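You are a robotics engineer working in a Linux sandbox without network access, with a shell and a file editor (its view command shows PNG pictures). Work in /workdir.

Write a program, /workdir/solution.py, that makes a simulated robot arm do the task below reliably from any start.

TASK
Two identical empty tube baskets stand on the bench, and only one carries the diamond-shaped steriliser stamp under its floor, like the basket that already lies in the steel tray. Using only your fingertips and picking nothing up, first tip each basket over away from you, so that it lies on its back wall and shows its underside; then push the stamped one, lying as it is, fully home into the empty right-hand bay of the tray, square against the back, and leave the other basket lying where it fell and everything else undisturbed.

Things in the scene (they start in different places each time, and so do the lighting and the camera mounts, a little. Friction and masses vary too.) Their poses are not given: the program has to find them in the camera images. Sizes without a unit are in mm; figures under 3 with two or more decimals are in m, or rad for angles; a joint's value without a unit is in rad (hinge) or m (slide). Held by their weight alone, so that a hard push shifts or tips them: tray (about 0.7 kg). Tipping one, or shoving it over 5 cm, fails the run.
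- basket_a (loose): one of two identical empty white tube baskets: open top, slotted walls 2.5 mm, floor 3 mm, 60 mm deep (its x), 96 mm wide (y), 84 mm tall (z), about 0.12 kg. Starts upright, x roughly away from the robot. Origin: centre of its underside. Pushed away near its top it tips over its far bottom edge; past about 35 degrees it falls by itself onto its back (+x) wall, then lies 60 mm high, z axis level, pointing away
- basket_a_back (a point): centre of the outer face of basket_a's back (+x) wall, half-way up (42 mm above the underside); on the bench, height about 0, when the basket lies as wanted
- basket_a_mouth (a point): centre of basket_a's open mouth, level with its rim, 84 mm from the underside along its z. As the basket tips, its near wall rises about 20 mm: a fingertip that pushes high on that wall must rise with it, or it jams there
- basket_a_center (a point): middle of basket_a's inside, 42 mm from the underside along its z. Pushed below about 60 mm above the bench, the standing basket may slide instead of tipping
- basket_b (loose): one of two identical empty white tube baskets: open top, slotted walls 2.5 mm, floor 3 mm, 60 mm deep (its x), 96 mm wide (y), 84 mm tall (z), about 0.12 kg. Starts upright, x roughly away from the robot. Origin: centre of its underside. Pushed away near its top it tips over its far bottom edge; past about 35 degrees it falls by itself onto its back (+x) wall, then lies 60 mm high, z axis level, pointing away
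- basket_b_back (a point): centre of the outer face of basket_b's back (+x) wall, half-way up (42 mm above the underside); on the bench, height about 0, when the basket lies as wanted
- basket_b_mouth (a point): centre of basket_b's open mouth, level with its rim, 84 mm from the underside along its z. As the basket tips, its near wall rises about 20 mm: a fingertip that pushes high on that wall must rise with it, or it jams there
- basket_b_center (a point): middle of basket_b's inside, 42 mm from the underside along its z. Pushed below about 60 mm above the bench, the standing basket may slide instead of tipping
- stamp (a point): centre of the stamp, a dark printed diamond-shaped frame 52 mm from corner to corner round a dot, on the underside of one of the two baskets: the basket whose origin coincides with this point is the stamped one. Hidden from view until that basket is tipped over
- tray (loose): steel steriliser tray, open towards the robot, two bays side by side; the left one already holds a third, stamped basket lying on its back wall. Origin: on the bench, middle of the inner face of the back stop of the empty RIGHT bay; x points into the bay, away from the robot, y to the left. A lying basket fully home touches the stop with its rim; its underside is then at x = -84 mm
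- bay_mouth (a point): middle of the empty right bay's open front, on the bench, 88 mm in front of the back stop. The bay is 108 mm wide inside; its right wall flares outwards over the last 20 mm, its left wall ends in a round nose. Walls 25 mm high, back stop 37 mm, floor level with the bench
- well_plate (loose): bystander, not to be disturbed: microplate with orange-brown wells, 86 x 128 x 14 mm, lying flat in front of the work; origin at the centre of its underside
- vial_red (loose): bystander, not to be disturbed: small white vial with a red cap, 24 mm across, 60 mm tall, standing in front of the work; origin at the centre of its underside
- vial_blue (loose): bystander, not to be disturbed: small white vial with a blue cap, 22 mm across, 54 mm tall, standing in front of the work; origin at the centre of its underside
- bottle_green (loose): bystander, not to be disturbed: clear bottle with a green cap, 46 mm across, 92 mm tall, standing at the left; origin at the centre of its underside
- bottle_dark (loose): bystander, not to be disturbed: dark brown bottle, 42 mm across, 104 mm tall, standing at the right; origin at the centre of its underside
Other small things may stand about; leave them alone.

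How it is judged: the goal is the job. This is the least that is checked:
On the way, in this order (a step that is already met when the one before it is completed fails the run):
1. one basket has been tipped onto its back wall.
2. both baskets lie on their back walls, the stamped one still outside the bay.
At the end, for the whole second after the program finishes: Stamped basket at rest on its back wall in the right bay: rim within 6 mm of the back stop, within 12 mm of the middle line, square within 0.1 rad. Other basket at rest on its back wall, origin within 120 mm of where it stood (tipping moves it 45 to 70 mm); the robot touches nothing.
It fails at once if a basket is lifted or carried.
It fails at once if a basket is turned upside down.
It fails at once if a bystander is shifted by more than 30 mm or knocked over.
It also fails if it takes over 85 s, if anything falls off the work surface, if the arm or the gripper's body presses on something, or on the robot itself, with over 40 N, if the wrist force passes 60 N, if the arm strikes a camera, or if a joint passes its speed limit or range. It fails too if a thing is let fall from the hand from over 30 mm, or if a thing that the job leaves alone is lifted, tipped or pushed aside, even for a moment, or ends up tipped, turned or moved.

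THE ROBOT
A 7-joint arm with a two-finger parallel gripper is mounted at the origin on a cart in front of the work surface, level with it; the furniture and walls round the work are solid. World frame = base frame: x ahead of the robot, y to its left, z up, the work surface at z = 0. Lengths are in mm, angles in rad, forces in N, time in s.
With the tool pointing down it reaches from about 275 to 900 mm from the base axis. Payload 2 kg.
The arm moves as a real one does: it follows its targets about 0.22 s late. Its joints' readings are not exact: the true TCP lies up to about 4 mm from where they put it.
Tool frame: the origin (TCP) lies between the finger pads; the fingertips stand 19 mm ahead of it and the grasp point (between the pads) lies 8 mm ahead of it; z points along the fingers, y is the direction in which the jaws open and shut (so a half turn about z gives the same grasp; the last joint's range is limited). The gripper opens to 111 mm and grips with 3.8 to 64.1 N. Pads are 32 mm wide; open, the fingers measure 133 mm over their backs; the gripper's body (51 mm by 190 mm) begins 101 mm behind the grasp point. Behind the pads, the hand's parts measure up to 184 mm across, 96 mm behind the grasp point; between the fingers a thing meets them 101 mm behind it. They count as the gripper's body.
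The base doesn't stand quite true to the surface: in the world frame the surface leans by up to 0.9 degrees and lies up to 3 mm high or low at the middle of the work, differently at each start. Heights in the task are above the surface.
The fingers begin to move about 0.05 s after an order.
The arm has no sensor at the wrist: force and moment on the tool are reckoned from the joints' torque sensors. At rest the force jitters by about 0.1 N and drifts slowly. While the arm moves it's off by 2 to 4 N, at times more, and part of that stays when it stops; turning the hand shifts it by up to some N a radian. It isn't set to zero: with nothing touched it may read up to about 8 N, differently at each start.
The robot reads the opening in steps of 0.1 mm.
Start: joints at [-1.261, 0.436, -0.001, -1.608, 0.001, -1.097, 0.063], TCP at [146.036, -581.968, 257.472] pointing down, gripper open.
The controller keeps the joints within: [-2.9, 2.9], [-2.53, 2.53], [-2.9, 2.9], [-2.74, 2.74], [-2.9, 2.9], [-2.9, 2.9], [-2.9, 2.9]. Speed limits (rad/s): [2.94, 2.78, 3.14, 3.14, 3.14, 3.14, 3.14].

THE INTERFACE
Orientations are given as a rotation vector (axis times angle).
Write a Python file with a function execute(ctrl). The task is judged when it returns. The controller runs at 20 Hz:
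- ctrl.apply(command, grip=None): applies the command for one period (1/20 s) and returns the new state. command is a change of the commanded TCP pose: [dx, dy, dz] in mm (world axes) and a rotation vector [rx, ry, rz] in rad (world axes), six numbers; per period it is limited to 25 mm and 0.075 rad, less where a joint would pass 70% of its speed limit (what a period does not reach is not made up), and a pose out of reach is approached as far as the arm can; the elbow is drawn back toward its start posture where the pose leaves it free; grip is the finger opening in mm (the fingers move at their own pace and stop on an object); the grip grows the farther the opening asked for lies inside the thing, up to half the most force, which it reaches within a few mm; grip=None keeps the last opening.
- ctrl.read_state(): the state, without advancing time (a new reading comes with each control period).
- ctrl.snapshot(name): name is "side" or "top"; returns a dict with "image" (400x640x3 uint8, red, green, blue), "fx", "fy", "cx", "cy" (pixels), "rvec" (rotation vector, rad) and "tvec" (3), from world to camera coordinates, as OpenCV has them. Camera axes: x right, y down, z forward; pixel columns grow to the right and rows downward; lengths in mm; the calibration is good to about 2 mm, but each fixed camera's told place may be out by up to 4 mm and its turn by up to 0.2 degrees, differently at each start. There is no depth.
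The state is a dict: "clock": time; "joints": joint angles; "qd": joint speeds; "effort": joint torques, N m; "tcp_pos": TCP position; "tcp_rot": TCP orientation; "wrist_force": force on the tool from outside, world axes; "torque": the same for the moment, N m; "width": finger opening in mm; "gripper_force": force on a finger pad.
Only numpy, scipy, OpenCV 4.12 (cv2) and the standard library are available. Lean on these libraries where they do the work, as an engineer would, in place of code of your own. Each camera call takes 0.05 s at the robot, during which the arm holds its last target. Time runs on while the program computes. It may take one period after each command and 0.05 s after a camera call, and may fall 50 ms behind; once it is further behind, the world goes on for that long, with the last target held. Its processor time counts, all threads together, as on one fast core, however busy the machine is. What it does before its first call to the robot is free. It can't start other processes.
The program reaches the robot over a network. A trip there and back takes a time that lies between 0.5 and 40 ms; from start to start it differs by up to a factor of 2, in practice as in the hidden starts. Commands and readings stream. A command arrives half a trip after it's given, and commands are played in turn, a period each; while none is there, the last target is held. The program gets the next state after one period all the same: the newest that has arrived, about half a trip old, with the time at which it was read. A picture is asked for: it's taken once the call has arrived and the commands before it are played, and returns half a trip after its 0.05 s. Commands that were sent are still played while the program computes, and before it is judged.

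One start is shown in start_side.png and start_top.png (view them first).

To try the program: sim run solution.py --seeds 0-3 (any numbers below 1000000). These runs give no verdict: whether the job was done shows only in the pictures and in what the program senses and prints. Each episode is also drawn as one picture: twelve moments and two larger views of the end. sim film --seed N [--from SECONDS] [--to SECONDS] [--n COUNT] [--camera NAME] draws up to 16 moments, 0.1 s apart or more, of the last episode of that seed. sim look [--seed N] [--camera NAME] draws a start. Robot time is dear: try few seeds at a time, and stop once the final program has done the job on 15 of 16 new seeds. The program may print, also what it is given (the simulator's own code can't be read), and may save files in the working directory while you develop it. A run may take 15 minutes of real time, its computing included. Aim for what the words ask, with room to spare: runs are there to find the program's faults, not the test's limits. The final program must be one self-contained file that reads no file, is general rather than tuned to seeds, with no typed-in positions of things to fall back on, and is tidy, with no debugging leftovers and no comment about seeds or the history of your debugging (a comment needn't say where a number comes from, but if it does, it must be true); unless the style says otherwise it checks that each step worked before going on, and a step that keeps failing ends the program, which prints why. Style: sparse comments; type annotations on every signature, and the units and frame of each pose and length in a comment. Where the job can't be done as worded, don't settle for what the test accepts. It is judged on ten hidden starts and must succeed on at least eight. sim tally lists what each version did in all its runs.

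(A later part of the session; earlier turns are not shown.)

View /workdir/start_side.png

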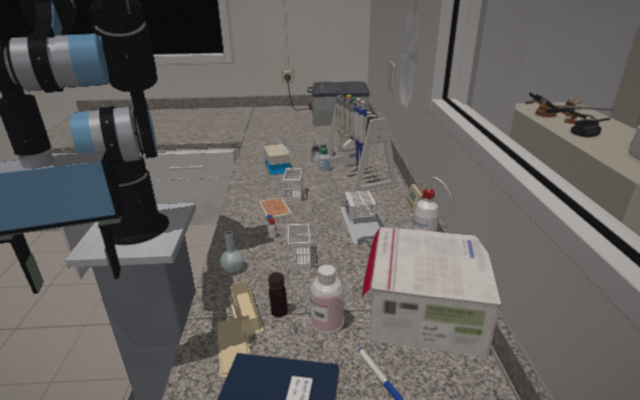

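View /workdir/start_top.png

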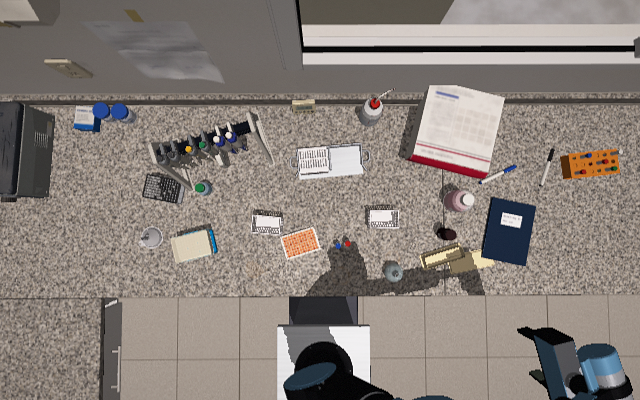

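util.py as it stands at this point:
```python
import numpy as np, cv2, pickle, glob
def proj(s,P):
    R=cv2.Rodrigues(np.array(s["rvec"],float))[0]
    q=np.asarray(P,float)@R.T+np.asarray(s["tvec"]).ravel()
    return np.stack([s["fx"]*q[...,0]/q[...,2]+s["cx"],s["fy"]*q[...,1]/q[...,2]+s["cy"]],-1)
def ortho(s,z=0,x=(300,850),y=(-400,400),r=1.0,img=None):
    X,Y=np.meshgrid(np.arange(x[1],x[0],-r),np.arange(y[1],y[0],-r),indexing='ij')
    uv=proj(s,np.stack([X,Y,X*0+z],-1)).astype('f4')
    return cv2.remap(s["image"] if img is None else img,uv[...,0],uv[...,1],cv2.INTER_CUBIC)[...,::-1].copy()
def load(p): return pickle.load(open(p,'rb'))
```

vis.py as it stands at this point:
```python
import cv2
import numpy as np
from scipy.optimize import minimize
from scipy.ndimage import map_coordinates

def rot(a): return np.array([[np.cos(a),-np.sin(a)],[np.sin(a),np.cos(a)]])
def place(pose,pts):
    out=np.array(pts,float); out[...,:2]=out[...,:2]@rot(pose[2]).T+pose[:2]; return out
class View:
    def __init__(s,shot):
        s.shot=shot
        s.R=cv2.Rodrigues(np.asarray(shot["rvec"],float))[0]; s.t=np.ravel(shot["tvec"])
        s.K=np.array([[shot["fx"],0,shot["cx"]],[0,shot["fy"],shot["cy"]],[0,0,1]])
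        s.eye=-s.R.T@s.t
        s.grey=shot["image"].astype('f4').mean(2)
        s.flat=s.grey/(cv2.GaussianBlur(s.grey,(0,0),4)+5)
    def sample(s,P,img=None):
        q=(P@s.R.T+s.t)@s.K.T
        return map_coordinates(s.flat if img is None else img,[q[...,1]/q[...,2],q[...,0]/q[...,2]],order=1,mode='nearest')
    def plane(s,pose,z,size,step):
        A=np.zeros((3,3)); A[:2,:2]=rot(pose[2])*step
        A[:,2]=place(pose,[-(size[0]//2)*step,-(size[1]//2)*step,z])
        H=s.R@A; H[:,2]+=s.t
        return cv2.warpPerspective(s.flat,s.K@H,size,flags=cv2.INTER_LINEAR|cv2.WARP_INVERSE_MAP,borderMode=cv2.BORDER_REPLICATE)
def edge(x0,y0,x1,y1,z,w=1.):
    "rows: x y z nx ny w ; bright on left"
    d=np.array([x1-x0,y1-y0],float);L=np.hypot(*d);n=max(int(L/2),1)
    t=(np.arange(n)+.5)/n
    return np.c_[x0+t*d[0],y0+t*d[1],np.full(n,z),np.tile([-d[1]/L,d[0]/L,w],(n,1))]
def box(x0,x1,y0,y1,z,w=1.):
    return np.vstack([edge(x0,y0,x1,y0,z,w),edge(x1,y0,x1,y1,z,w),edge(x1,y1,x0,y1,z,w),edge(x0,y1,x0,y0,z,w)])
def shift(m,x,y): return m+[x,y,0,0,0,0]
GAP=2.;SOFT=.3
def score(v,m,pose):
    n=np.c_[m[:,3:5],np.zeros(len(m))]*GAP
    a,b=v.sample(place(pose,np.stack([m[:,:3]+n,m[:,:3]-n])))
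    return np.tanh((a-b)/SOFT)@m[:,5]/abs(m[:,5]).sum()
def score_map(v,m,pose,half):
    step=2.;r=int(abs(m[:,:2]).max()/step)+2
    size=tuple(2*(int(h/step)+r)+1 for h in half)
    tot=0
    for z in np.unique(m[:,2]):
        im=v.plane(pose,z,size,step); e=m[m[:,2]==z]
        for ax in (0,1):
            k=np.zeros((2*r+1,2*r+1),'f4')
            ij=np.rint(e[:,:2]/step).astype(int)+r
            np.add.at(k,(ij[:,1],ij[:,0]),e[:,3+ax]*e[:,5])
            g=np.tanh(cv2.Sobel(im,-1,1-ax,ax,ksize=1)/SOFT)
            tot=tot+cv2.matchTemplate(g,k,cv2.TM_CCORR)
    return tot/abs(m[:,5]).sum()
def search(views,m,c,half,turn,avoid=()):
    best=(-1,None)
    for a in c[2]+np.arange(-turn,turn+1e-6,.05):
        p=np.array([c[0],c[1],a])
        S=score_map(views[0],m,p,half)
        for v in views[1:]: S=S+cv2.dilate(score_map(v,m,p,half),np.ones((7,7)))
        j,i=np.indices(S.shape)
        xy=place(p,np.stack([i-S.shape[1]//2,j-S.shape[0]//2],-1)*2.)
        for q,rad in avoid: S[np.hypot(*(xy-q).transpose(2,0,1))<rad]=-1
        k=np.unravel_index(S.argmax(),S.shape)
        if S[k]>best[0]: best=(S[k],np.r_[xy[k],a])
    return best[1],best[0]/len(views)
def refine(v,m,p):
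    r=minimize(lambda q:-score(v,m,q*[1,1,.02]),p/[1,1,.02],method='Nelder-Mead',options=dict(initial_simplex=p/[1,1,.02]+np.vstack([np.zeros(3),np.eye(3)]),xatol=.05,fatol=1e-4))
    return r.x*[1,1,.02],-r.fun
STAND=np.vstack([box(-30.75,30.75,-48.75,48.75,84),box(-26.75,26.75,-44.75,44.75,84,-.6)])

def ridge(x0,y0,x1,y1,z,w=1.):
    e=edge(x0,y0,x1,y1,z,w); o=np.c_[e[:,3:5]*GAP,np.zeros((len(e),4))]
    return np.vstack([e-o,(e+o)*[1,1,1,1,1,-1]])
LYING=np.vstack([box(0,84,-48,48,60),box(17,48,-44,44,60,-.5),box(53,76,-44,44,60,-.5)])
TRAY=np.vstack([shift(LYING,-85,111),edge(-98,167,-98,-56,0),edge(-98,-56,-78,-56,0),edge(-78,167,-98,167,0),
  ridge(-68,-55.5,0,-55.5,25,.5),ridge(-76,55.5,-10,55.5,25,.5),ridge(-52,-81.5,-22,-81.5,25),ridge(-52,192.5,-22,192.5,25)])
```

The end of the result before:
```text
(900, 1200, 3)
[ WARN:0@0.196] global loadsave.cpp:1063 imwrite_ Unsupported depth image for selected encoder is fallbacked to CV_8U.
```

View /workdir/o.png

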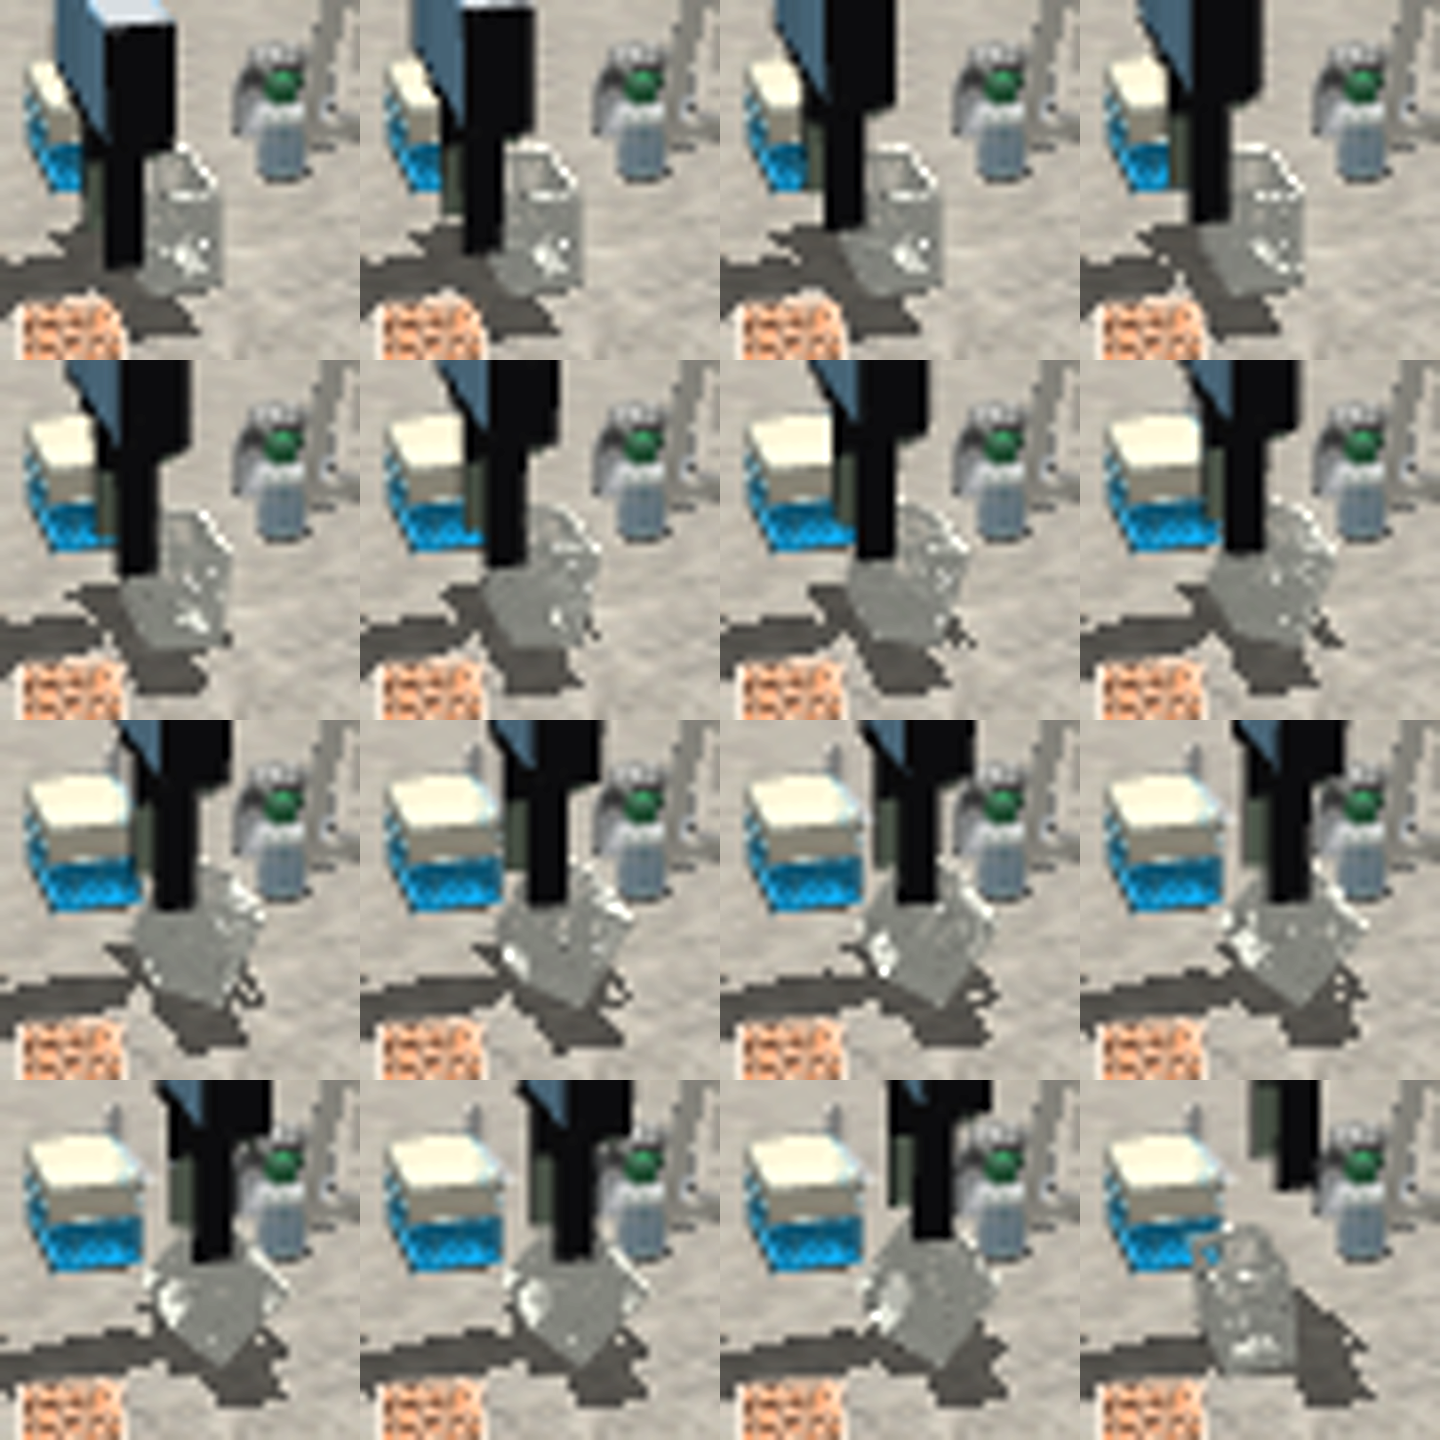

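```bash
cd /workdir; cat > solution.py <<'E'
"""Tip two baskets onto their backs and push the stamped one into the tray's right bay.

Lengths are in mm, angles in rad, times in s. A planar pose is (x, y, yaw), in the world frame
unless stated. The frames all have z up from the bench:
  standing basket: origin under its centre, x towards its back wall;
  lying basket:    origin under the centre of its underside, x towards its mouth;
  tray:            origin at the right bay's back stop, x into the bay.

Both cameras would see the underside of a basket that fell straight ahead edge-on, so the left
basket is turned a little before it is tipped, to show its underside to the side camera.
"""
from typing import Any, Optional, Sequence

import cv2
import numpy as np
from numpy.typing import ArrayLike
from scipy.ndimage import map_coordinates
from scipy.optimize import minimize
from scipy.spatial.transform import Rotation

Array = np.ndarray

DEPTH, WIDTH, HEIGHT = 60.0, 96.0, 84.0  # mm, along a standing basket's x, y, z
STAMP_RADIUS = 26.0  # mm, centre to corner on the underside
MOUTH_X = -88.0  # mm, tray frame
FINGER_HALF_WIDTH, FINGER_THICKNESS, TIP_AHEAD = 16.0, 11.0, 19.0  # mm, tool frame x, y, z

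PERIOD = 0.05  # s
HOVER_Z, PUSH_Z = 125.0, 25.0  # mm, fingertip heights in the world frame
STANDOFF = 14.0  # mm from a wall to the descending fingers
SQUARING = 8.0  # mm of extra push that makes contact certain
TURN_TRAVEL = 140.0  # mm of finger travel that turns a standing basket by 1 rad
VIEW_ANGLE = 0.30  # rad between the underside and the side camera's line of sight, in plan
EDGE_GAP = 2.0  # mm either side of a model edge at which brightness is compared
EDGE_CONTRAST = 0.3  # relative brightness step that counts as a clear edge
ATTEMPTS = 3


class Failure(Exception):
    """A step could not be done."""


# ---------------------------------------------------------------- geometry

def heading(yaw: float) -> Array:
    return np.array([np.cos(yaw), np.sin(yaw)])


def place(pose: ArrayLike, points: ArrayLike) -> Array:
    """Points (mm, 2D or 3D) in the frame of pose -> the frame in which pose is given."""
    x, y, yaw = pose
    out = np.array(points, float)
    out[..., :2] = out[..., :2] @ [heading(yaw), heading(yaw + np.pi / 2)] + [x, y]
    return out


def compose(pose: ArrayLike, local: ArrayLike) -> Array:
    """A pose in the frame of pose -> the frame in which pose is given."""
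    return np.append(place(pose, local[:2]), pose[2] + local[2])


def relative(frame: Array, pose: Array) -> Array:
    """A world pose -> the same pose in frame (a world pose)."""
    return compose([0.0, 0.0, -frame[2]], [*(pose[:2] - frame[:2]), pose[2]])


def fallen(standing: Array) -> Array:
    """World pose of a standing basket -> its world pose once it lies on its back."""
    return compose(standing, [DEPTH / 2, 0.0, 0.0])


def footprint(lying: Array) -> Array:
    """Corners (mm) of a lying basket, in the frame in which its pose is given."""
    return place(lying, [[x, y] for x in (0.0, HEIGHT) for y in (-WIDTH / 2, WIDTH / 2)])


# ---------------------------------------------------------------- vision
# A model has rows (x, y, z, nx, ny, weight): a point (mm, object frame) on a level edge and
# the direction in which the picture gets brighter there (darker, if the weight is negative).

def edge(x0: float, y0: float, x1: float, y1: float, z: float, weight: float = 1.0) -> Array:
    """An edge (mm, object frame) that is brighter on its left."""
    length = np.hypot(x1 - x0, y1 - y0)
    count = int(length / 2)
    points = np.linspace([x0, y0, z], [x1, y1, z], 2 * count + 1)[1::2]
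    normal = [(y0 - y1) / length, (x1 - x0) / length, weight]
    return np.hstack([points, np.tile(normal, (count, 1))])


def panel(x0: float, x1: float, half_width: float, z: float, weight: float = 1.0) -> Array:
    """A bright rectangle (mm, object frame) centred on the x axis."""
    corners = [(x0, -half_width), (x1, -half_width), (x1, half_width), (x0, half_width)]
    return np.vstack([edge(*corners[i - 1], *corners[i], z, weight) for i in range(4)])


def rail(x0: float, x1: float, y: float, z: float, weight: float = 1.0) -> Array:
    """A thin bright line (mm, object frame) along x."""
    return np.vstack([edge(x0, y - EDGE_GAP, x1, y - EDGE_GAP, z, weight),
                      edge(x1, y + EDGE_GAP, x0, y + EDGE_GAP, z, weight)])


STANDING = np.vstack([panel(-30.75, 30.75, 48.75, HEIGHT),  # both sides of the rim
                      panel(-26.75, 26.75, 44.75, HEIGHT, -0.6)])
LYING = np.vstack([panel(0, HEIGHT, WIDTH / 2, DEPTH),  # upper wall and its two rows of slots
                   panel(17.3, 44.3, 44, DEPTH, -0.5), panel(49.8, 76.3, 44, DEPTH, -0.5)])
TRAY = np.vstack([LYING + [-85.7, 112.2, 0, 0, 0, 0],  # third basket, floor, walls, handles
                  edge(-99.2, 167.4, -99.2, -56.4, 0), edge(-99.2, -56.4, -79, -56.4, 0),
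                  edge(-79, 167.4, -99.2, 167.4, 0),
                  rail(-68, 0, -55.3, 25, 0.5), rail(-76, -10, 55.3, 25, 0.5),
                  rail(-53, -23, -81.4, 25), rail(-53, -23, 192.4, 25)])


class View:
    """A calibrated picture."""

    def __init__(self, shot: dict) -> None:
        turn = cv2.Rodrigues(np.asarray(shot["rvec"], float))[0]
        lens = np.array([[shot["fx"], 0, shot["cx"]], [0, shot["fy"], shot["cy"]], [0, 0, 1]])
        self.camera = lens @ np.column_stack([turn, np.ravel(shot["tvec"])])
        self.eye = -turn.T @ np.ravel(shot["tvec"])  # mm, world frame
        self.grey = shot["image"].astype(np.float32).mean(axis=2)
        self.contrast = self.grey / (cv2.GaussianBlur(self.grey, (0, 0), 4) + 5)

    def project(self, points: Array) -> Array:
        """World points (mm) -> pixel columns and rows."""
        rays = points @ self.camera[:, :3].T + self.camera[:, 3]
        return rays[..., :2] / rays[..., 2:]

    def score(self, model: Array, pose: Array) -> float:
        """Agreement, from -1 to 1, with the model at a world pose."""
        across = model[:, 3:] * [EDGE_GAP, EDGE_GAP, 0]
        pixels = self.project(place(pose, [model[:, :3] + across, model[:, :3] - across]))
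        bright, dark = map_coordinates(self.contrast, [pixels[..., 1], pixels[..., 0]], order=1)
        return np.tanh((bright - dark) / EDGE_CONTRAST) @ model[:, 5] / abs(model[:, 5]).sum()

    def score_map(self, model: Array, pose: Array, reach: Sequence[float]) -> Array:
        """Scores on a grid of EDGE_GAP within reach (mm, x and y) of a world pose, in its frame."""
        border = int(abs(model[:, :2]).max() / EDGE_GAP) + 2
        half = (np.array(reach) / EDGE_GAP).astype(int) + border
        total = 0.0
        for z in np.unique(model[:, 2]):
            plane = np.zeros((4, 3))
            plane[:2, :2] = EDGE_GAP * np.column_stack([heading(pose[2]),
                                                        heading(pose[2] + np.pi / 2)])
            plane[:, 2] = [*place(pose, -half * EDGE_GAP), z, 1]
            flat = cv2.warpPerspective(self.contrast, self.camera @ plane, (2 * half + 1).tolist(),
                                       flags=cv2.INTER_LINEAR | cv2.WARP_INVERSE_MAP)
            rows = model[model[:, 2] == z]
            cells = np.rint(rows[:, :2] / EDGE_GAP).astype(int) + border
            for axis in (0, 1):
                kernel = np.zeros((2 * border + 1,) * 2, np.float32)
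                np.add.at(kernel, (cells[:, 1], cells[:, 0]), rows[:, 3 + axis] * rows[:, 5])
                steps = np.tanh(cv2.Sobel(flat, -1, 1 - axis, axis, ksize=1) / EDGE_CONTRAST)
                total = total + cv2.matchTemplate(steps, kernel, cv2.TM_CCORR)
        return total / abs(model[:, 5]).sum()


def locate(views: Sequence[View], model: Array, near: ArrayLike, reach: Sequence[float],
           turn: float) -> tuple[Array, float]:
    """Best world pose, and its score, within reach (mm, x and y) and turn (rad) of near.

    The first view fixes the pose; any others only vote, with slack for their calibration.
    """
    found = []
    for yaw in near[2] + np.arange(-turn, turn + 1e-6, 0.05):
        centre = np.array([near[0], near[1], yaw])
        scores = views[0].score_map(model, centre, reach)
        for view in views[1:]:
            scores += cv2.dilate(view.score_map(model, centre, reach), np.ones((7, 7)))
        _, peak, _, cell = cv2.minMaxLoc(scores)
        shift = (np.array(cell) - np.array(scores.shape[::-1]) // 2) * EDGE_GAP
        found.append((peak / len(views), compose(centre, [*shift, 0.0])))
    peak, coarse = max(found, key=lambda item: item[0])
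    unit = np.array([1.0, 1.0, 0.02])
    fit = minimize(lambda step: -views[0].score(model, coarse + step * unit), np.zeros(3),
                   method="Nelder-Mead",
                   options={"initial_simplex": np.eye(4, 3), "xatol": 0.05, "fatol": 1e-4})
    return coarse + fit.x * unit, max(peak, -fit.fun) if len(views) == 1 else peak


def view_angle(side: View, lying: Array) -> float:
    """Angle (rad, in plan) by which the underside at a world pose faces the camera."""
    x, y, _ = relative(lying, np.append(side.eye[:2], 0.0))
    return np.arctan2(-x, abs(y))


def stamp_darkness(side: View, lying: Array) -> float:
    """Share by which the stamp's place is darker than the rest of the underside.

    The underside of the basket (at a world pose) is only a few pixels wide, so the blurred
    outlines of it, its neighbouring faces and the stamp are fitted to the picture together.
    """
    pose, _ = locate([side], LYING, lying, (14, 24), 0.0)
    w, r, mid = WIDTH / 2, STAMP_RADIUS, DEPTH / 2
    faces = place(pose, [  # mm, lying basket's frame
        [[0, -r, mid], [0, 0, mid + r], [0, r, mid], [0, 0, mid - r]],
        [[0, -w, 0], [0, -w, DEPTH], [0, w, DEPTH], [0, w, 0]],
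        [[0, -w, DEPTH], [HEIGHT, -w, DEPTH], [HEIGHT, w, DEPTH], [0, w, DEPTH]],
        [[0, -w, 0], [HEIGHT, -w, 0], [HEIGHT, -w, DEPTH], [0, -w, DEPTH]]])
    pixels = side.project(faces)
    size, zoom = 64, 8
    left, top = np.rint(pixels[1].mean(axis=0)).astype(int) - size // 2
    masks = []
    for outline in pixels:
        fine = np.zeros((size * zoom,) * 2, np.float32)
        cv2.fillConvexPoly(fine, np.rint((outline - [left, top] + 0.5) * zoom - 0.5).astype(int), 1)
        masks.append(cv2.GaussianBlur(cv2.resize(fine, (size, size), interpolation=cv2.INTER_AREA),
                                      (0, 0), 0.8))
    masks.append(1 - sum(masks[1:]))
    used = masks[1] > 0.4
    patch = side.grey[top:top + size, left:left + size]
    shades = np.linalg.lstsq(np.column_stack([m[used] for m in masks]), patch[used], rcond=None)[0]
    return -shades[0] / shades[1]


# ---------------------------------------------------------------- motion

class Arm:
    """Moves the downward-pointing hand. Its pose is that of the point midway between the tips."""

    def __init__(self, ctrl: Any) -> None:
        self.ctrl = ctrl
        self.state = ctrl.read_state()
        self.opening: Optional[float] = None  # mm
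        self.turn = Rotation.from_rotvec(self.state["tcp_rot"])  # commanded, world frame
        axis = self.turn.apply([1, 0, 0])
        self.target = np.append(self.tips(), np.arctan2(axis[1], axis[0]))  # world x, y, z, yaw

    def tips(self) -> Array:
        """Measured position (mm, world frame)."""
        return np.asarray(self.state["tcp_pos"]) - [0, 0, TIP_AHEAD]

    def step(self, target: Array) -> None:
        """Command a world x, y, z (mm) and yaw for one period."""
        turn = Rotation.from_euler("xz", [np.pi, target[3]])
        change = np.append((target - self.target)[:3], (turn * self.turn.inv()).as_rotvec())
        self.state = self.ctrl.apply(change, self.opening)
        self.target, self.turn = target, turn

    def wait(self, duration: float) -> None:
        for _ in range(round(duration / PERIOD)):
            self.step(self.target)

    def move(self, xy: ArrayLike, z: float, yaw: Optional[float] = None,
             speed: float = 290.0) -> None:
        """Go straight to a world pose (mm, rad) at a mean speed (mm/s)."""
        start = self.target
        change = np.array([*xy, z, start[3] if yaw is None else yaw]) - start
        swing = np.arctan2(xy[1], xy[0]) - np.arctan2(start[1], start[0])
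        duration = max(np.linalg.norm(change[:3]) / speed, abs(change[3]) / 0.9,
                       abs(change[3] - swing) / 1.2, 0.25)
        for phase in np.linspace(0, np.pi, int(np.ceil(duration / PERIOD)) + 1)[1:]:
            self.step(start + change * (1 - np.cos(phase)) / 2)

    def settle(self) -> None:
        for _ in range(30):
            self.step(self.target)
            if np.linalg.norm(self.tips() - self.target[:3]) < 5:
                return
        raise Failure(f"the arm did not reach {self.target[:3].round()}")

    def rise(self) -> None:
        self.move(self.target[:2], max(HOVER_Z, self.target[2]), speed=200)
        self.wait(0.1)

    def enter(self, xy: Array, direction: float, opening: float, z: float = PUSH_Z) -> None:
        """Lower the fingers (opening mm apart) with their leading edges at a world xy (mm) and
        height z (mm), abreast for a push in a world direction (rad)."""
        self.opening = opening
        yaws = [yaw for yaw in direction + np.pi * np.arange(-2, 3) if abs(yaw) < 1.9]
        yaw = min(yaws, key=lambda option: abs(option - self.target[3]))
        centre = xy - FINGER_HALF_WIDTH * heading(direction)
        self.move(centre, HOVER_Z, yaw)
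        self.settle()
        self.move(centre, z, speed=150)
        self.settle()

    def push(self, xy: Array, direction: float, speed: float) -> None:
        """Slide the leading edges to a world xy (mm) at a mean speed (mm/s)."""
        self.move(xy - FINGER_HALF_WIDTH * heading(direction), self.target[2], speed=speed)
        self.wait(0.3)
        self.settle()

    def leading_edge(self, direction: float) -> Array:
        """Measured position (mm, world frame) of the fingers' leading edges."""
        return self.tips()[:2] + FINGER_HALF_WIDTH * heading(direction)

    def leave(self, direction: float) -> None:
        self.move(self.target[:2] - 8 * heading(direction), self.target[2])
        self.wait(0.1)
        self.rise()


# ---------------------------------------------------------------- the job

class Job:
    def __init__(self, ctrl: Any) -> None:
        self.ctrl = ctrl
        self.arm = Arm(ctrl)
        self.top, self.side = (View(ctrl.snapshot(name)) for name in ("top", "side"))
        self.tray = np.zeros(3)  # world pose
        self.bias = np.zeros(2)  # mm, world frame: the arm's reading of a point less the camera's

    def survey(self) -> list[Array]:
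        """Find the tray; return the world poses of the left and the right standing basket."""
        self.tray, score = locate([self.top], TRAY, [700, 0, 0], (180, 250), 0.25)
        if score < 0.25:
            raise Failure("cannot find the tray")
        baskets = []
        for sign, name in ((1, "left"), (-1, "right")):
            pose, score = locate([self.top, self.side], STANDING,
                                 [self.tray[0] - 260, sign * 200, 0], (110, 170), 0.35)
            if score < 0.2:
                raise Failure(f"cannot find the {name} basket")
            baskets.append(pose)
        return baskets

    def look(self, x: float) -> None:
        """Take pictures with the raised hand clear of everything beyond a world x (mm)."""
        arm = self.arm
        arm.move([min(x - 135, 480), np.clip(arm.target[1], -100, 100)], HOVER_Z + 20)
        arm.wait(0.2)
        self.top, self.side = (View(self.ctrl.snapshot(name)) for name in ("top", "side"))

    def slide_standing(self, pose: Array, wall: float, shift: Array) -> Array:
        """Move a standing basket (world pose) by shift (mm, world frame), pushing in the
        direction wall (rad, its frame). Returns its new world pose."""
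        direction = pose[2] + wall
        sideways = abs(np.sin(wall)) > 0.5
        contact = pose[:2] - (WIDTH if sideways else DEPTH) / 2 * heading(direction)
        self.arm.enter(contact - STANDOFF * heading(direction), direction, 22 if sideways else 50)
        self.arm.push(contact + shift, direction, 50)
        self.arm.leave(direction)
        return pose + [*shift, 0.0]

    def square_up(self, pose: Array, yaw: float) -> Array:
        """Push low on the near wall of a standing basket (world pose) until it has a world yaw
        and rests against both fingers. Returns its new world pose; the fingers stay there."""
        opening = 56.0
        turn = yaw - pose[2]
        lead = -np.sign(turn) * (opening / 2 + FINGER_THICKNESS)  # mm, its y, of first contact
        start = place([*place(pose, [-DEPTH / 2, lead]), yaw], [0, -lead])
        end = start + [TURN_TRAVEL * abs(turn) + SQUARING, 0]
        self.arm.enter(start - [STANDOFF, 0], yaw, opening)
        self.arm.push(end, yaw, 45)
        return compose([*end, yaw], [DEPTH / 2, 0, 0])

    def roll_over(self, pose: Array) -> None:
        """From behind a standing basket (world pose), follow its near wall up and over."""
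        arm = self.arm
        arm.move(place(pose, [-DEPTH / 2 - FINGER_HALF_WIDTH - 4, 0]), arm.target[2])
        arm.move(arm.target[:2], 62, speed=90)
        arm.wait(0.1)
        # The tips creep up the wall, so that their friction helps it round its far bottom edge.
        for tilt, height in np.linspace([0, 62], [1.1, 74], 44):
            x = DEPTH / 2 - DEPTH * np.cos(tilt) + height * np.sin(tilt) - FINGER_HALF_WIDTH
            z = DEPTH * np.sin(tilt) + height * np.cos(tilt)
            arm.step(np.array([*place(pose, [x, 0]), z, arm.target[3]]))
        arm.wait(0.3)
        arm.rise()

    def tip(self, pose: Array, yaw: float, name: str) -> Array:
        """Tip a standing basket (world pose) towards a world yaw; return its lying world pose."""
        farthest = pose[0] + 25  # mm, world x
        for _ in range(ATTEMPTS):
            pose = self.square_up(pose, yaw)
            past_mouth = footprint(relative(self.tray, fallen(pose)))[:, 0].max() - MOUTH_X
            excess = max(past_mouth + 10, pose[0] - farthest)
            if excess > 4:
                self.arm.leave(yaw)
                pose = self.slide_standing(pose, np.pi, np.array([-excess, 0.0]))
                self.arm.enter(place(pose, [-DEPTH / 2 - 6, 0]), yaw, 56, 62)
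            self.roll_over(pose)
            self.look(pose[0])
            lying, lying_score = locate([self.top, self.side], LYING, fallen(pose), (40, 40), 0.25)
            pose, score = locate([self.top, self.side], STANDING, pose, (40, 40), 0.25)
            if lying_score > max(score, 0.25):
                return lying
            if score < 0.25:
                raise Failure(f"lost sight of the {name} basket while tipping it")
        raise Failure(f"the {name} basket will not tip over")

    def make_way(self, pose: Array) -> Array:
        """Shift the right standing basket (world pose) if it would fall in front of the bay."""
        overlap = footprint(relative(self.tray, fallen(pose)))[:, 1].max() + WIDTH / 2 + 18
        if overlap < 0:
            return pose
        return self.slide_standing(pose, -np.pi / 2, np.array([0.0, -overlap - 5]))

    def follow(self, expected: Array, contact: Array, direction: float, inset: float) -> Array:
        """Withdraw after a push and return the lying basket's world pose (near expected).

        The fingers' leading edges were at contact (mm, world frame), pushing in a world direction
        on a wall inset mm behind the basket's centre; that tells the bias in this direction.
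        """
        self.arm.leave(direction)
        self.look(expected[0])
        self.tray, tray_score = locate([self.top], TRAY, self.tray, (12, 12), 0.05)
        pose, score = locate([self.top], LYING, expected, (30, 30), 0.25)
        if min(score, tray_score) < 0.25:
            raise Failure("lost sight of the stamped basket or the tray")
        along = heading(direction)
        error = (contact - self.bias - place(pose, [HEIGHT / 2, 0])) @ along + inset
        self.bias += np.clip(error, -12, 12) * along
        return pose

    def line_up(self, pose: Array) -> Array:
        """Push the lying basket (world pose) sideways to the bay's middle line."""
        opening = 42.0
        for attempt in range(ATTEMPTS + 1):
            local = relative(self.tray, pose)
            if abs(local[1] + HEIGHT * np.sin(local[2]) / 2) < 3 and abs(local[2]) < 0.07:
                return pose
            if attempt == ATTEMPTS:
                break
            side = np.sign(local[1] + HEIGHT * np.sin(local[2]) / 2)
            direction = self.tray[2] - side * np.pi / 2
            lead = np.sign(side * local[2]) * (opening / 2 + FINGER_THICKNESS)
            x, y = place(local, [40 + lead, side * WIDTH / 2]) - [lead, 0]  # mm, tray frame
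            end_x = min(x, MOUTH_X - 10 - HEIGHT + 40)
            short = 3.0 if attempt == 0 else 0.0  # mm
            self.arm.enter(place(self.tray, [x, y + side * STANDOFF]) + self.bias,
                           direction, opening)
            self.arm.push(place(self.tray, [end_x, side * (WIDTH / 2 + short)]) + self.bias,
                          direction, 60)
            pose = self.follow(compose(self.tray, [end_x - 40, 0, 0]),
                               self.arm.leading_edge(direction), direction, WIDTH / 2)
        raise Failure("cannot line the stamped basket up with the bay")

    def push_home(self, pose: Array) -> Array:
        """Push the lined-up basket (world pose) to the back stop; return its world pose."""
        direction = self.tray[2]
        for attempt in range(ATTEMPTS):
            x, y, _ = relative(self.tray, pose)
            short = 10.0 if attempt == 0 else -0.8  # mm from the stop
            self.arm.enter(place(self.tray, [x - STANDOFF, y]) + self.bias, direction, 56)
            if attempt == 0:
                self.arm.push(place(self.tray, [max(x + 10, -162), 0]) + self.bias, direction, 40)
                y = 0.0
            goal = place(self.tray, [-HEIGHT - short, y]) + self.bias
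            self.arm.push(goal, direction, 40 if attempt == 0 else 20)
            if attempt > 0:
                lag = (goal - self.arm.leading_edge(direction)) @ heading(direction)
                self.arm.push(goal + np.clip(lag, 0, 3) * heading(direction), direction, 10)
            pose = self.follow(compose(self.tray, [-HEIGHT - short, 0, 0]),
                               self.arm.leading_edge(direction), direction, HEIGHT / 2)
            x, y, yaw = relative(self.tray, pose)
            if attempt > 0 and x + HEIGHT > -2 and abs(y) < 8 and abs(yaw) < 0.05:
                return pose
        raise Failure(f"the basket will not go home: it lies at {x:.0f}, {y:.0f} mm in the bay")

    def run(self) -> None:
        left, right = self.survey()
        facing = left[2] + VIEW_ANGLE - view_angle(self.side, fallen(left) + [20, 0, 0])
        left = self.tip(left, max(facing, left[2]), "left")
        if view_angle(self.side, left) < 0.18:
            raise Failure("the left basket's underside is hidden from the side camera")
        left_stamped = stamp_darkness(self.side, left) > 0.2
        if left_stamped:
            right = self.make_way(right)
            yaw = right[2]
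        else:
            yaw = np.clip(right[2], self.tray[2] - 0.06, self.tray[2] + 0.06)
        right = self.tip(right, yaw, "right")
        pose = self.push_home(self.line_up(left if left_stamped else right))
        x, y, yaw = relative(self.tray, pose)
        print(f"The {'left' if left_stamped else 'right'} basket is home: {-x - HEIGHT:.1f} mm "
              f"from the stop, {y:.1f} mm off the middle line, turned {yaw:.3f} rad.")


def execute(ctrl: Any) -> None:
    try:
        Job(ctrl).run()
    except Failure as failure:
        print(f"Stopped: {failure}.")
E
cat > hook.py <<'E'

import pickle, time
np.set_printoptions(precision=2,suppress=True,linewidth=200)
class Rec:
    def __init__(s,c): s.c=c;s.log=[];s.shots=[];s.t=0
    def read_state(s): return s.c.read_state()
    def apply(s,a,g=None):
        st=s.c.apply(a,g); s.log.append(st); s.t=st['clock']; return st
    def snapshot(s,n):
        r=s.c.snapshot(n); s.shots.append((s.t,n,r)); return r
CALLS=[]
def wrap(o,n):
    f=getattr(o,n) if not isinstance(o,dict) else o[n]
    def g(*a,**k):
        r=f(*a,**k)
        m={id(TRAY):'TRAY',id(LYING):'LYING',id(STANDING):'STANDING'}
        aa=[m.get(id(x),x) for x in a if isinstance(x,(np.ndarray,float))]
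        ex=''
        if n in('follow',): ex=f'rel {relative(a[0].tray,r)} bias {a[0].bias}'
        if n in('locate',): print('%.1f'%REC.t,n,len(a[0]),aa[0],'near',np.array(a[2]),'->',r[0],'%.2f'%r[1])
        else: print('%.1f'%REC.t,n,*aa,'->',r,ex)
        CALLS.append((REC.t,n,r)); return r
    if isinstance(o,dict): o[n]=g
    else: setattr(o,n,g)
for n in('locate','stamp_darkness','view_angle'): wrap(globals(),n)
for n in('square_up','slide_standing','follow'): wrap(Job,n)
_ex=execute
def execute(c):
    global REC
    REC=Rec(c)
    try: _ex(REC)
    finally:
        tag='%d_%d'%tuple(CALLS[0][2][0][:2]*[1,-1]); print('tag',tag)
        pickle.dump((REC.log,REC.shots,CALLS),open(f'/workdir/d/r_{tag}.pkl','wb'))
E
cat > show.py <<'E'
from util import *; import sys
rows=[]
for tag in sys.argv[1:]:
    log,shots,calls=load(f'd/r_{tag}.pkl')
    t=[ortho(s,30,(380,830),(-380,400),2) for _,n,s in shots if n=='top']
    s=[s for _,n,s in shots if n=='side'][1]
    l=[r for _,n,r in calls if n=='locate'][3][0]
    u,v=proj(s,[l[0]+20,l[1],30]).astype(int)
    z=cv2.resize(np.clip(s['image'][v-22:v+23,u-39:u+39,::-1]*1.4,0,255).astype('u1'),t[0].shape[1::-1],interpolation=cv2.INTER_CUBIC)
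    t=[z]+t; t+=[z*0]*(-len(t)%4)
    rows+=[np.hstack(t[i:i+4]) for i in range(0,len(t),4)]
cv2.imwrite('o.png',np.vstack(rows))
E
cat solution.py hook.py > dev.py; sim run dev.py --seeds 0-1
```

```text
seed 0: ran (49.89 s, 0.14 s of it while the program computed)
  peaks (forces smoothed over 0.04 s; joint_speed as a share of its limit): {'wrist_N': 3.35, 'joint_speed': 0.33}
  printed:
    0.0 locate 1 TRAY near [700   0   0] -> [772.09 -32.69  -0.04] 0.66
    0.0 locate 2 STANDING near [512.09 200.     0.  ] -> [510.91 199.12  -0.07] 0.42
    0.0 locate 2 STANDING near [ 512.09 -200.      0.  ] -> [ 503.11 -186.36    0.05] 0.51
    0.0 view_angle [560.83 196.91  -0.07] -> -0.03673493033981633 
    6.2 square_up [510.91 199.12  -0.07] 0.2628873976886166 -> [552.09 207.9    0.26] 
    10.7 slide_standing [552.09 207.9    0.26] 3.141592653589793 [-16.18   0.  ] -> [535.91 207.9    0.26] 
    16.6 locate 2 LYING near [564.88 215.69   0.26] -> [580.01 214.49   0.25] 0.55
    16.6 locate 2 STANDING near [535.91 207.9    0.26] -> [535.9  245.46   0.01] 0.11
    16.6 view_angle [580.01 214.49   0.25] -> 0.3013978066552073 
    16.6 locate 1 LYING near [580.01 214.49   0.25] -> [576.31 222.79   0.24] 0.36
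    16.6 stamp_darkness [580.01 214.49   0.25] -> 0.3133545 
    19.7 square_up [ 503.11 -186.36    0.05] 0.05474417844538677 -> [ 511.11 -186.36    0.05] 
    24.3 locate 2 LYING near [ 541.07 -184.72    0.05] -> [ 551.73 -182.22    0.04] 0.56
    24.3 locate 2 STANDING near [ 511.11 -186.36    0.05] -> [ 537.65 -205.48    0.03] 0.12
    33.8 locate 1 TRAY near [772.09 -32.69  -0.04] -> [772.02 -32.7   -0.04] 0.65
    33.8 locate 1 LYING near [554.51 -24.6   -0.04] -> [554.26 -23.98  -0.04] 0.73
    33.8 follow [554.51 -24.6   -0.04] [596.07  23.8 ] -1.6079370940206292 48.0 -> [554.26 -23.98  -0.04] rel [-217.93    0.52   -0.  ] bias [0.05 1.38]
    42.6 locate 1 TRAY near [772.02 -32.7   -0.04] -> [772.23 -32.8   -0.04] 0.65
    42.6 locate 1 LYING near [678.08 -29.16  -0.04] -> [681.07 -30.08  -0.04] 0.72
    42.6 follow [678.08 -29.16  -0.04] [677.77 -28.2 ] -0.03759553416455093 42.0 -> [681.07 -30.08  -0.04] rel [-91.2   -0.53  -0.  ] bias [-3.31  1.51]
    48.5 locate 1 TRAY near [772.23 -32.8   -0.04] -> [774.53 -32.71  -0.03] 0.65
    48.5 locate 1 LYING near [689.08 -29.83  -0.04] -> [689.65 -30.5   -0.03] 0.74
    48.5 follow [689.08 -29.83  -0.04] [686.55 -29.34] -0.03759553416455093 42.0 -> [689.65 -30.5   -0.03] rel [-84.9   -0.46  -0.  ] bias [-3.09  1.5 ]
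    The left basket is home: 0.9 mm from the stop, -0.5 mm off the middle line, turned -0.003 rad.
    tag 772_32
seed 1: ran (49.63 s, 0.18 s of it while the program computed)
  peaks (forces smoothed over 0.04 s; joint_speed as a share of its limit): {'wrist_N': 2.08, 'joint_speed': 0.36}
  printed:
    0.0 locate 1 TRAY near [700   0   0] -> [767.75 -24.19   0.11] 0.61
    0.0 locate 2 STANDING near [507.75 200.     0.  ] -> [496.73 208.19   0.02] 0.46
    0.0 locate 2 STANDING near [ 507.75 -200.      0.  ] -> [ 506.41 -230.     -0.02] 0.49
    0.0 view_angle [546.73 208.69   0.02] -> 0.024187920221153455 
    6.0 square_up [496.73 208.19   0.02] 0.2924441776687197 -> [531.48 214.69   0.29] 
    10.4 slide_standing [531.48 214.69   0.29] 3.141592653589793 [-9.75  0.  ] -> [521.73 214.69   0.29] 
    16.3 locate 2 LYING near [550.46 223.34   0.29] -> [556.62 222.     0.29] 0.49
    16.3 locate 2 STANDING near [521.73 214.69   0.29] -> [521.69 202.91   0.3 ] 0.11
    16.3 view_angle [556.62 222.     0.29] -> 0.30367541247571567 
    16.3 locate 1 LYING near [556.62 222.     0.29] -> [562.26 210.6    0.28] 0.31
    16.3 stamp_darkness [556.62 222.     0.29] -> -0.03842722 
    19.9 square_up [ 506.41 -230.     -0.02] 0.04754783319553681 -> [ 521.38 -227.95    0.05] 
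    24.5 locate 2 LYING near [ 551.35 -226.53    0.05] -> [ 554.73 -221.95    0.04] 0.56
    24.5 locate 2 STANDING near [ 521.38 -227.95    0.05] -> [ 517.75 -214.52    0.07] 0.13
    32.8 locate 1 TRAY near [767.75 -24.19   0.11] -> [767.75 -24.19   0.11] 0.61
    32.8 locate 1 LYING near [532.69 -49.57   0.11] -> [534.75 -49.24   0.1 ] 0.76
    32.8 follow [532.69 -49.57   0.11] [577.99 -95.64] 1.6783441599904334 48.0 -> [534.75 -49.24   0.1 ] rel [-234.34    0.11   -0.  ] bias [ 0.28 -2.59]
    42.0 locate 1 TRAY near [767.75 -24.19   0.11] -> [767.67 -24.24   0.11] 0.56
    42.0 locate 1 LYING near [674.29 -34.28   0.11] -> [672.3  -34.45   0.12] 0.72
    42.0 follow [674.29 -34.28   0.11] [674.34 -36.65] 0.1075478331955368 42.0 -> [672.3  -34.45   0.12] rel [-95.91  -0.02   0.01] bias [ 2.06 -2.39]
    48.1 locate 1 TRAY near [767.67 -24.24   0.11] -> [768.78 -24.21   0.11] 0.62
    48.1 locate 1 LYING near [684.94 -33.09   0.11] -> [684.87 -33.02   0.11] 0.73
    48.1 follow [684.94 -33.09   0.11] [687.54 -35.54] 0.1075478331955368 42.0 -> [684.87 -33.02   0.11] rel [-84.37   0.3    0.  ] bias [ 2.65 -2.33]
    The right basket is home: 0.4 mm from the stop, 0.3 mm off the middle line, turned 0.004 rad.
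    tag 767_24
seed 0 drawn, picture: /workdir/pics/film_9_0.png
seed 1 drawn, picture: /workdir/pics/film_9_1.png
2 run
```

```bash
cd /workdir; python3 show.py 772_32 767_24; python3 -c "
from util import *
np.set_printoptions(precision=1,suppress=True)
for tag in ('772_32','767_24'):
  L,_,_=load(f'd/r_{tag}.pkl')
  for st in L:
    if 44<st['clock']<47: print('%.2f'%st['clock'],st['tcp_pos'],st['wrist_force'])
"
```

View /workdir/o.png

```text
44.05 [649.6 -27.7 135.5] [-4.   0.4 -4.6]
44.10 [649.4 -27.8 128.2] [-3.7  0.6 -5. ]
44.15 [649.  -27.8 119.1] [-3.5  1.2 -6.2]
44.20 [648.6 -27.8 109.1] [-3.6  1.6 -5.7]
44.25 [648.2 -27.8  98.6] [-3.5  0.7 -5.7]
44.30 [647.9 -27.8  88.2] [-4.1  1.5 -6.4]
44.35 [647.6 -27.8  78.2] [-4.7  1.3 -6.9]
44.40 [647.3 -27.8  68.9] [-4.2  1.1 -6.4]
44.45 [646.9 -27.9  60.9] [-4.1  1.4 -7.3]
44.50 [646.6 -27.8  54.7] [-3.6  1.3 -7.2]
44.55 [646.5 -27.9  50.4] [-3.8  1.6 -7. ]
44.60 [646.8 -27.9  47.9] [-4.1  1.4 -6.4]
44.65 [647.2 -27.9  46.7] [-4.3  1.  -6.1]
44.70 [647.7 -27.9  46.4] [-4.7  1.6 -6. ]
44.75 [648.2 -28.   46.3] [-5.   1.6 -6.1]
44.80 [648.5 -28.   46.3] [-4.7  1.3 -6. ]
44.85 [648.6 -27.9  46.2] [-4.5  1.6 -5.8]
44.90 [648.5 -27.9  45.8] [-4.8  1.3 -5.9]
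44.95 [648.8 -27.9  45.4] [-4.5  1.4 -6.3]
45.00 [649.6 -27.9  45.1] [-4.4  1.3 -6.3]
45.05 [650.5 -28.   44.9] [-4.5  1.  -6.5]
45.10 [651.5 -28.   44.7] [-4.8  1.1 -6.9]
45.15 [652.7 -28.1  44.5] [-5.   0.8 -7.1]
45.20 [654.  -28.1  44.4] [-4.8  0.7 -7.1]
45.25 [655.3 -28.2  44.4] [-4.8  0.9 -7.3]
45.30 [656.7 -28.2  44.3] [-5.1  0.9 -7.4]
45.35 [658.2 -28.3  44.3] [-5.3  0.9 -7.2]
45.40 [659.7 -28.4  44.3] [-5.3  0.8 -6.9]
45.45 [661.2 -28.4  44.2] [-5.   0.7 -7.4]
45.50 [662.5 -28.4  44.2] [-5.8  0.7 -6.9]
45.55 [663.7 -28.5  44.2] [-5.6  0.8 -6.8]
45.60 [664.9 -28.6  44.2] [-5.5  1.  -6.7]
45.65 [666.1 -28.6  44.2] [-5.6  0.9 -7.2]
45.70 [667.1 -28.6  44.2] [-5.5  0.7 -6.8]
45.75 [667.9 -28.7  44.2] [-5.6  1.  -6.8]
45.80 [668.3 -28.7  44.2] [-7.2  0.8 -5.3]
45.85 [668.4 -28.7  44.2] [-7.3  1.1 -4.7]
45.90 [668.5 -28.7  44.2] [-7.4  1.3 -5.3]
45.95 [668.7 -28.7  44.2] [-7.1  1.1 -6.6]
46.00 [668.9 -28.7  44.2] [-7.2  1.2 -6.9]
46.05 [669.  -28.7  44.2] [-7.1  1.1 -7.1]
46.10 [669.2 -28.7  44.2] [-7.2  1.  -7.1]
46.15 [669.2 -28.7  44.2] [-7.   1.1 -7.3]
46.20 [669.3 -28.7  44.2] [-6.8  0.9 -7.7]
46.25 [669.5 -28.7  44.2] [-6.8  1.2 -7.8]
46.30 [669.6 -28.7  44.2] [-6.8  1.1 -7.9]
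46.35 [669.9 -28.7  44.3] [-6.9  0.9 -7.8]
46.40 [670.1 -28.7  44.3] [-6.8  1.1 -7.8]
46.45 [670.3 -28.7  44.3] [-7.   0.9 -7.8]
46.50 [670.4 -28.7  44.2] [-7.3  0.7 -8.1]
46.55 [670.5 -28.7  44.3] [-6.8  1.1 -7.6]
46.60 [670.6 -28.7  44.2] [-7.   0.7 -7.9]
46.65 [670.6 -28.7  44.2] [-7.   0.8 -7.7]
46.70 [670.6 -28.7  44.2] [-6.8  1.1 -7.7]
46.75 [670.6 -28.7  44.2] [-6.7  0.9 -8.1]
46.80 [670.6 -28.7  44.2] [-6.8  1.  -8. ]
46.85 [670.5 -28.7  44.1] [-5.2  0.7 -6.6]
46.90 [670.  -28.7  43.7] [-4.3  0.8 -7. ]
46.95 [668.6 -28.7  43.4] [-3.8  1.  -7.2]
44.01 [643.4 -39.7  47.7] [ 1.6 -0.3 -0.3]
44.06 [643.8 -39.7  46.4] [ 1.5 -0.2 -0.4]
44.11 [644.4 -39.8  46. ] [1.4 0.1 0. ]
44.16 [644.8 -40.   46. ] [ 1.3 -0.1  0.2]
44.21 [645.1 -40.2  46. ] [ 1.2  0.4 -0.1]
44.26 [645.3 -40.3  45.9] [ 1.3  0.2 -0.2]
44.31 [645.1 -40.4  45.6] [ 1.3  0.2 -0.3]
44.36 [645.1 -40.4  45.2] [ 1.   0.1 -0.2]
44.41 [645.6 -40.4  44.8] [ 0.7  0.1 -0.5]
44.46 [646.5 -40.3  44.6] [ 0.9  0.3 -0.6]
44.51 [647.3 -40.3  44.4] [ 0.9  0.3 -0.6]
44.56 [648.3 -40.4  44.3] [ 0.9 -0.2 -0.9]
44.61 [649.3 -40.4  44.3] [ 0.9 -0.1 -1.7]
44.66 [650.5 -40.5  44.2] [ 0.7 -0.  -1.8]
44.71 [651.8 -40.3  44.2] [ 0.7 -0.2 -2.1]
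44.76 [653.1 -39.8  44.1] [ 0.5 -0.1 -2.3]
44.81 [654.6 -39.4  44.1] [ 0.9  0.  -2.4]
44.86 [656.1 -39.   44.1] [ 0.6 -0.8 -2.1]
44.91 [657.6 -38.6  44. ] [ 0.7 -0.6 -1.7]
44.96 [659.  -38.4  44. ] [ 0.1 -0.5 -1.6]
45.01 [660.3 -38.2  44. ] [-0.1 -0.7 -1. ]
45.06 [661.7 -37.9  44. ] [-0.1 -0.7 -1.5]
45.11 [663.1 -37.7  43.9] [ 0.1 -0.9 -1.9]
45.16 [664.5 -37.4  43.9] [ 0.1 -0.9 -1.4]
45.21 [665.8 -37.2  43.9] [-0.1 -0.5 -1.7]
45.26 [666.8 -37.1  43.9] [-0.1 -0.5 -1.3]
45.31 [667.8 -37.1  43.9] [ 0.1 -0.6 -1.7]
45.36 [668.7 -37.1  43.9] [ 0.5 -0.  -1.9]
45.41 [669.3 -37.1  43.9] [ 0.8  0.1 -2. ]
45.46 [669.9 -37.2  43.9] [ 0.7  0.1 -2.1]
45.51 [670.2 -37.2  43.9] [ 0.4  0.  -2.5]
45.56 [670.3 -37.2  43.9] [ 0.2 -0.1 -2. ]
45.61 [670.3 -37.3  43.9] [-0.1  0.1 -2.1]
45.66 [670.4 -37.3  43.9] [-0.3 -0.  -2.6]
45.71 [670.4 -37.3  43.9] [-0.2 -0.  -2.5]
45.76 [670.4 -37.3  43.9] [-0.8 -0.1 -2.8]
45.81 [670.4 -37.3  43.9] [-0.9 -0.1 -2.5]
45.86 [670.4 -37.3  43.9] [-1.1  0.  -2.5]
45.91 [670.5 -37.3  43.9] [-0.9 -0.2 -2.7]
45.96 [670.7 -37.3  44. ] [-1.  -0.2 -2.6]
46.01 [671.  -37.3  44. ] [-1.1 -0.2 -2.9]
46.06 [671.3 -37.3  44. ] [-1.2 -0.2 -2.7]
46.11 [671.4 -37.3  44. ] [-1.3 -0.  -2.9]
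46.16 [671.5 -37.3  44. ] [-1.3 -0.4 -2.6]
46.21 [671.6 -37.3  44. ] [-1.3 -0.5 -3. ]
46.26 [671.6 -37.2  44. ] [-1.4 -0.3 -3. ]
46.31 [671.6 -37.3  44. ] [-1.7 -0.5 -2.8]
46.36 [671.7 -37.2  44. ] [-1.2 -0.3 -2.9]
46.41 [671.7 -37.2  44. ] [-1.3 -0.2 -2.8]
46.46 [671.7 -37.2  44. ] [-1.3 -0.1 -2.9]
46.51 [671.6 -37.2  43.9] [-0.2 -0.6 -2.6]
46.56 [671.4 -37.2  43.6] [ 1.1 -0.4 -2. ]
46.61 [670.2 -37.2  43.2] [ 1.5 -0.5 -1.7]
46.66 [668.4 -37.2  43. ] [ 1.5 -0.4 -1.7]
46.71 [666.7 -37.1  43.2] [ 2.1 -0.2 -2. ]
46.76 [665.6 -37.2  43.5] [ 2.5  0.3 -2.2]
46.81 [665.1 -37.6  44.2] [ 2.4  0.1 -2.2]
46.86 [664.9 -37.8  45.5] [ 2.7  0.1 -3.3]
46.91 [663.9 -37.9  48.3] [ 2.5  0.1 -3.8]
46.96 [662.5 -37.9  53.4] [ 1.8  0.4 -4.6]
```

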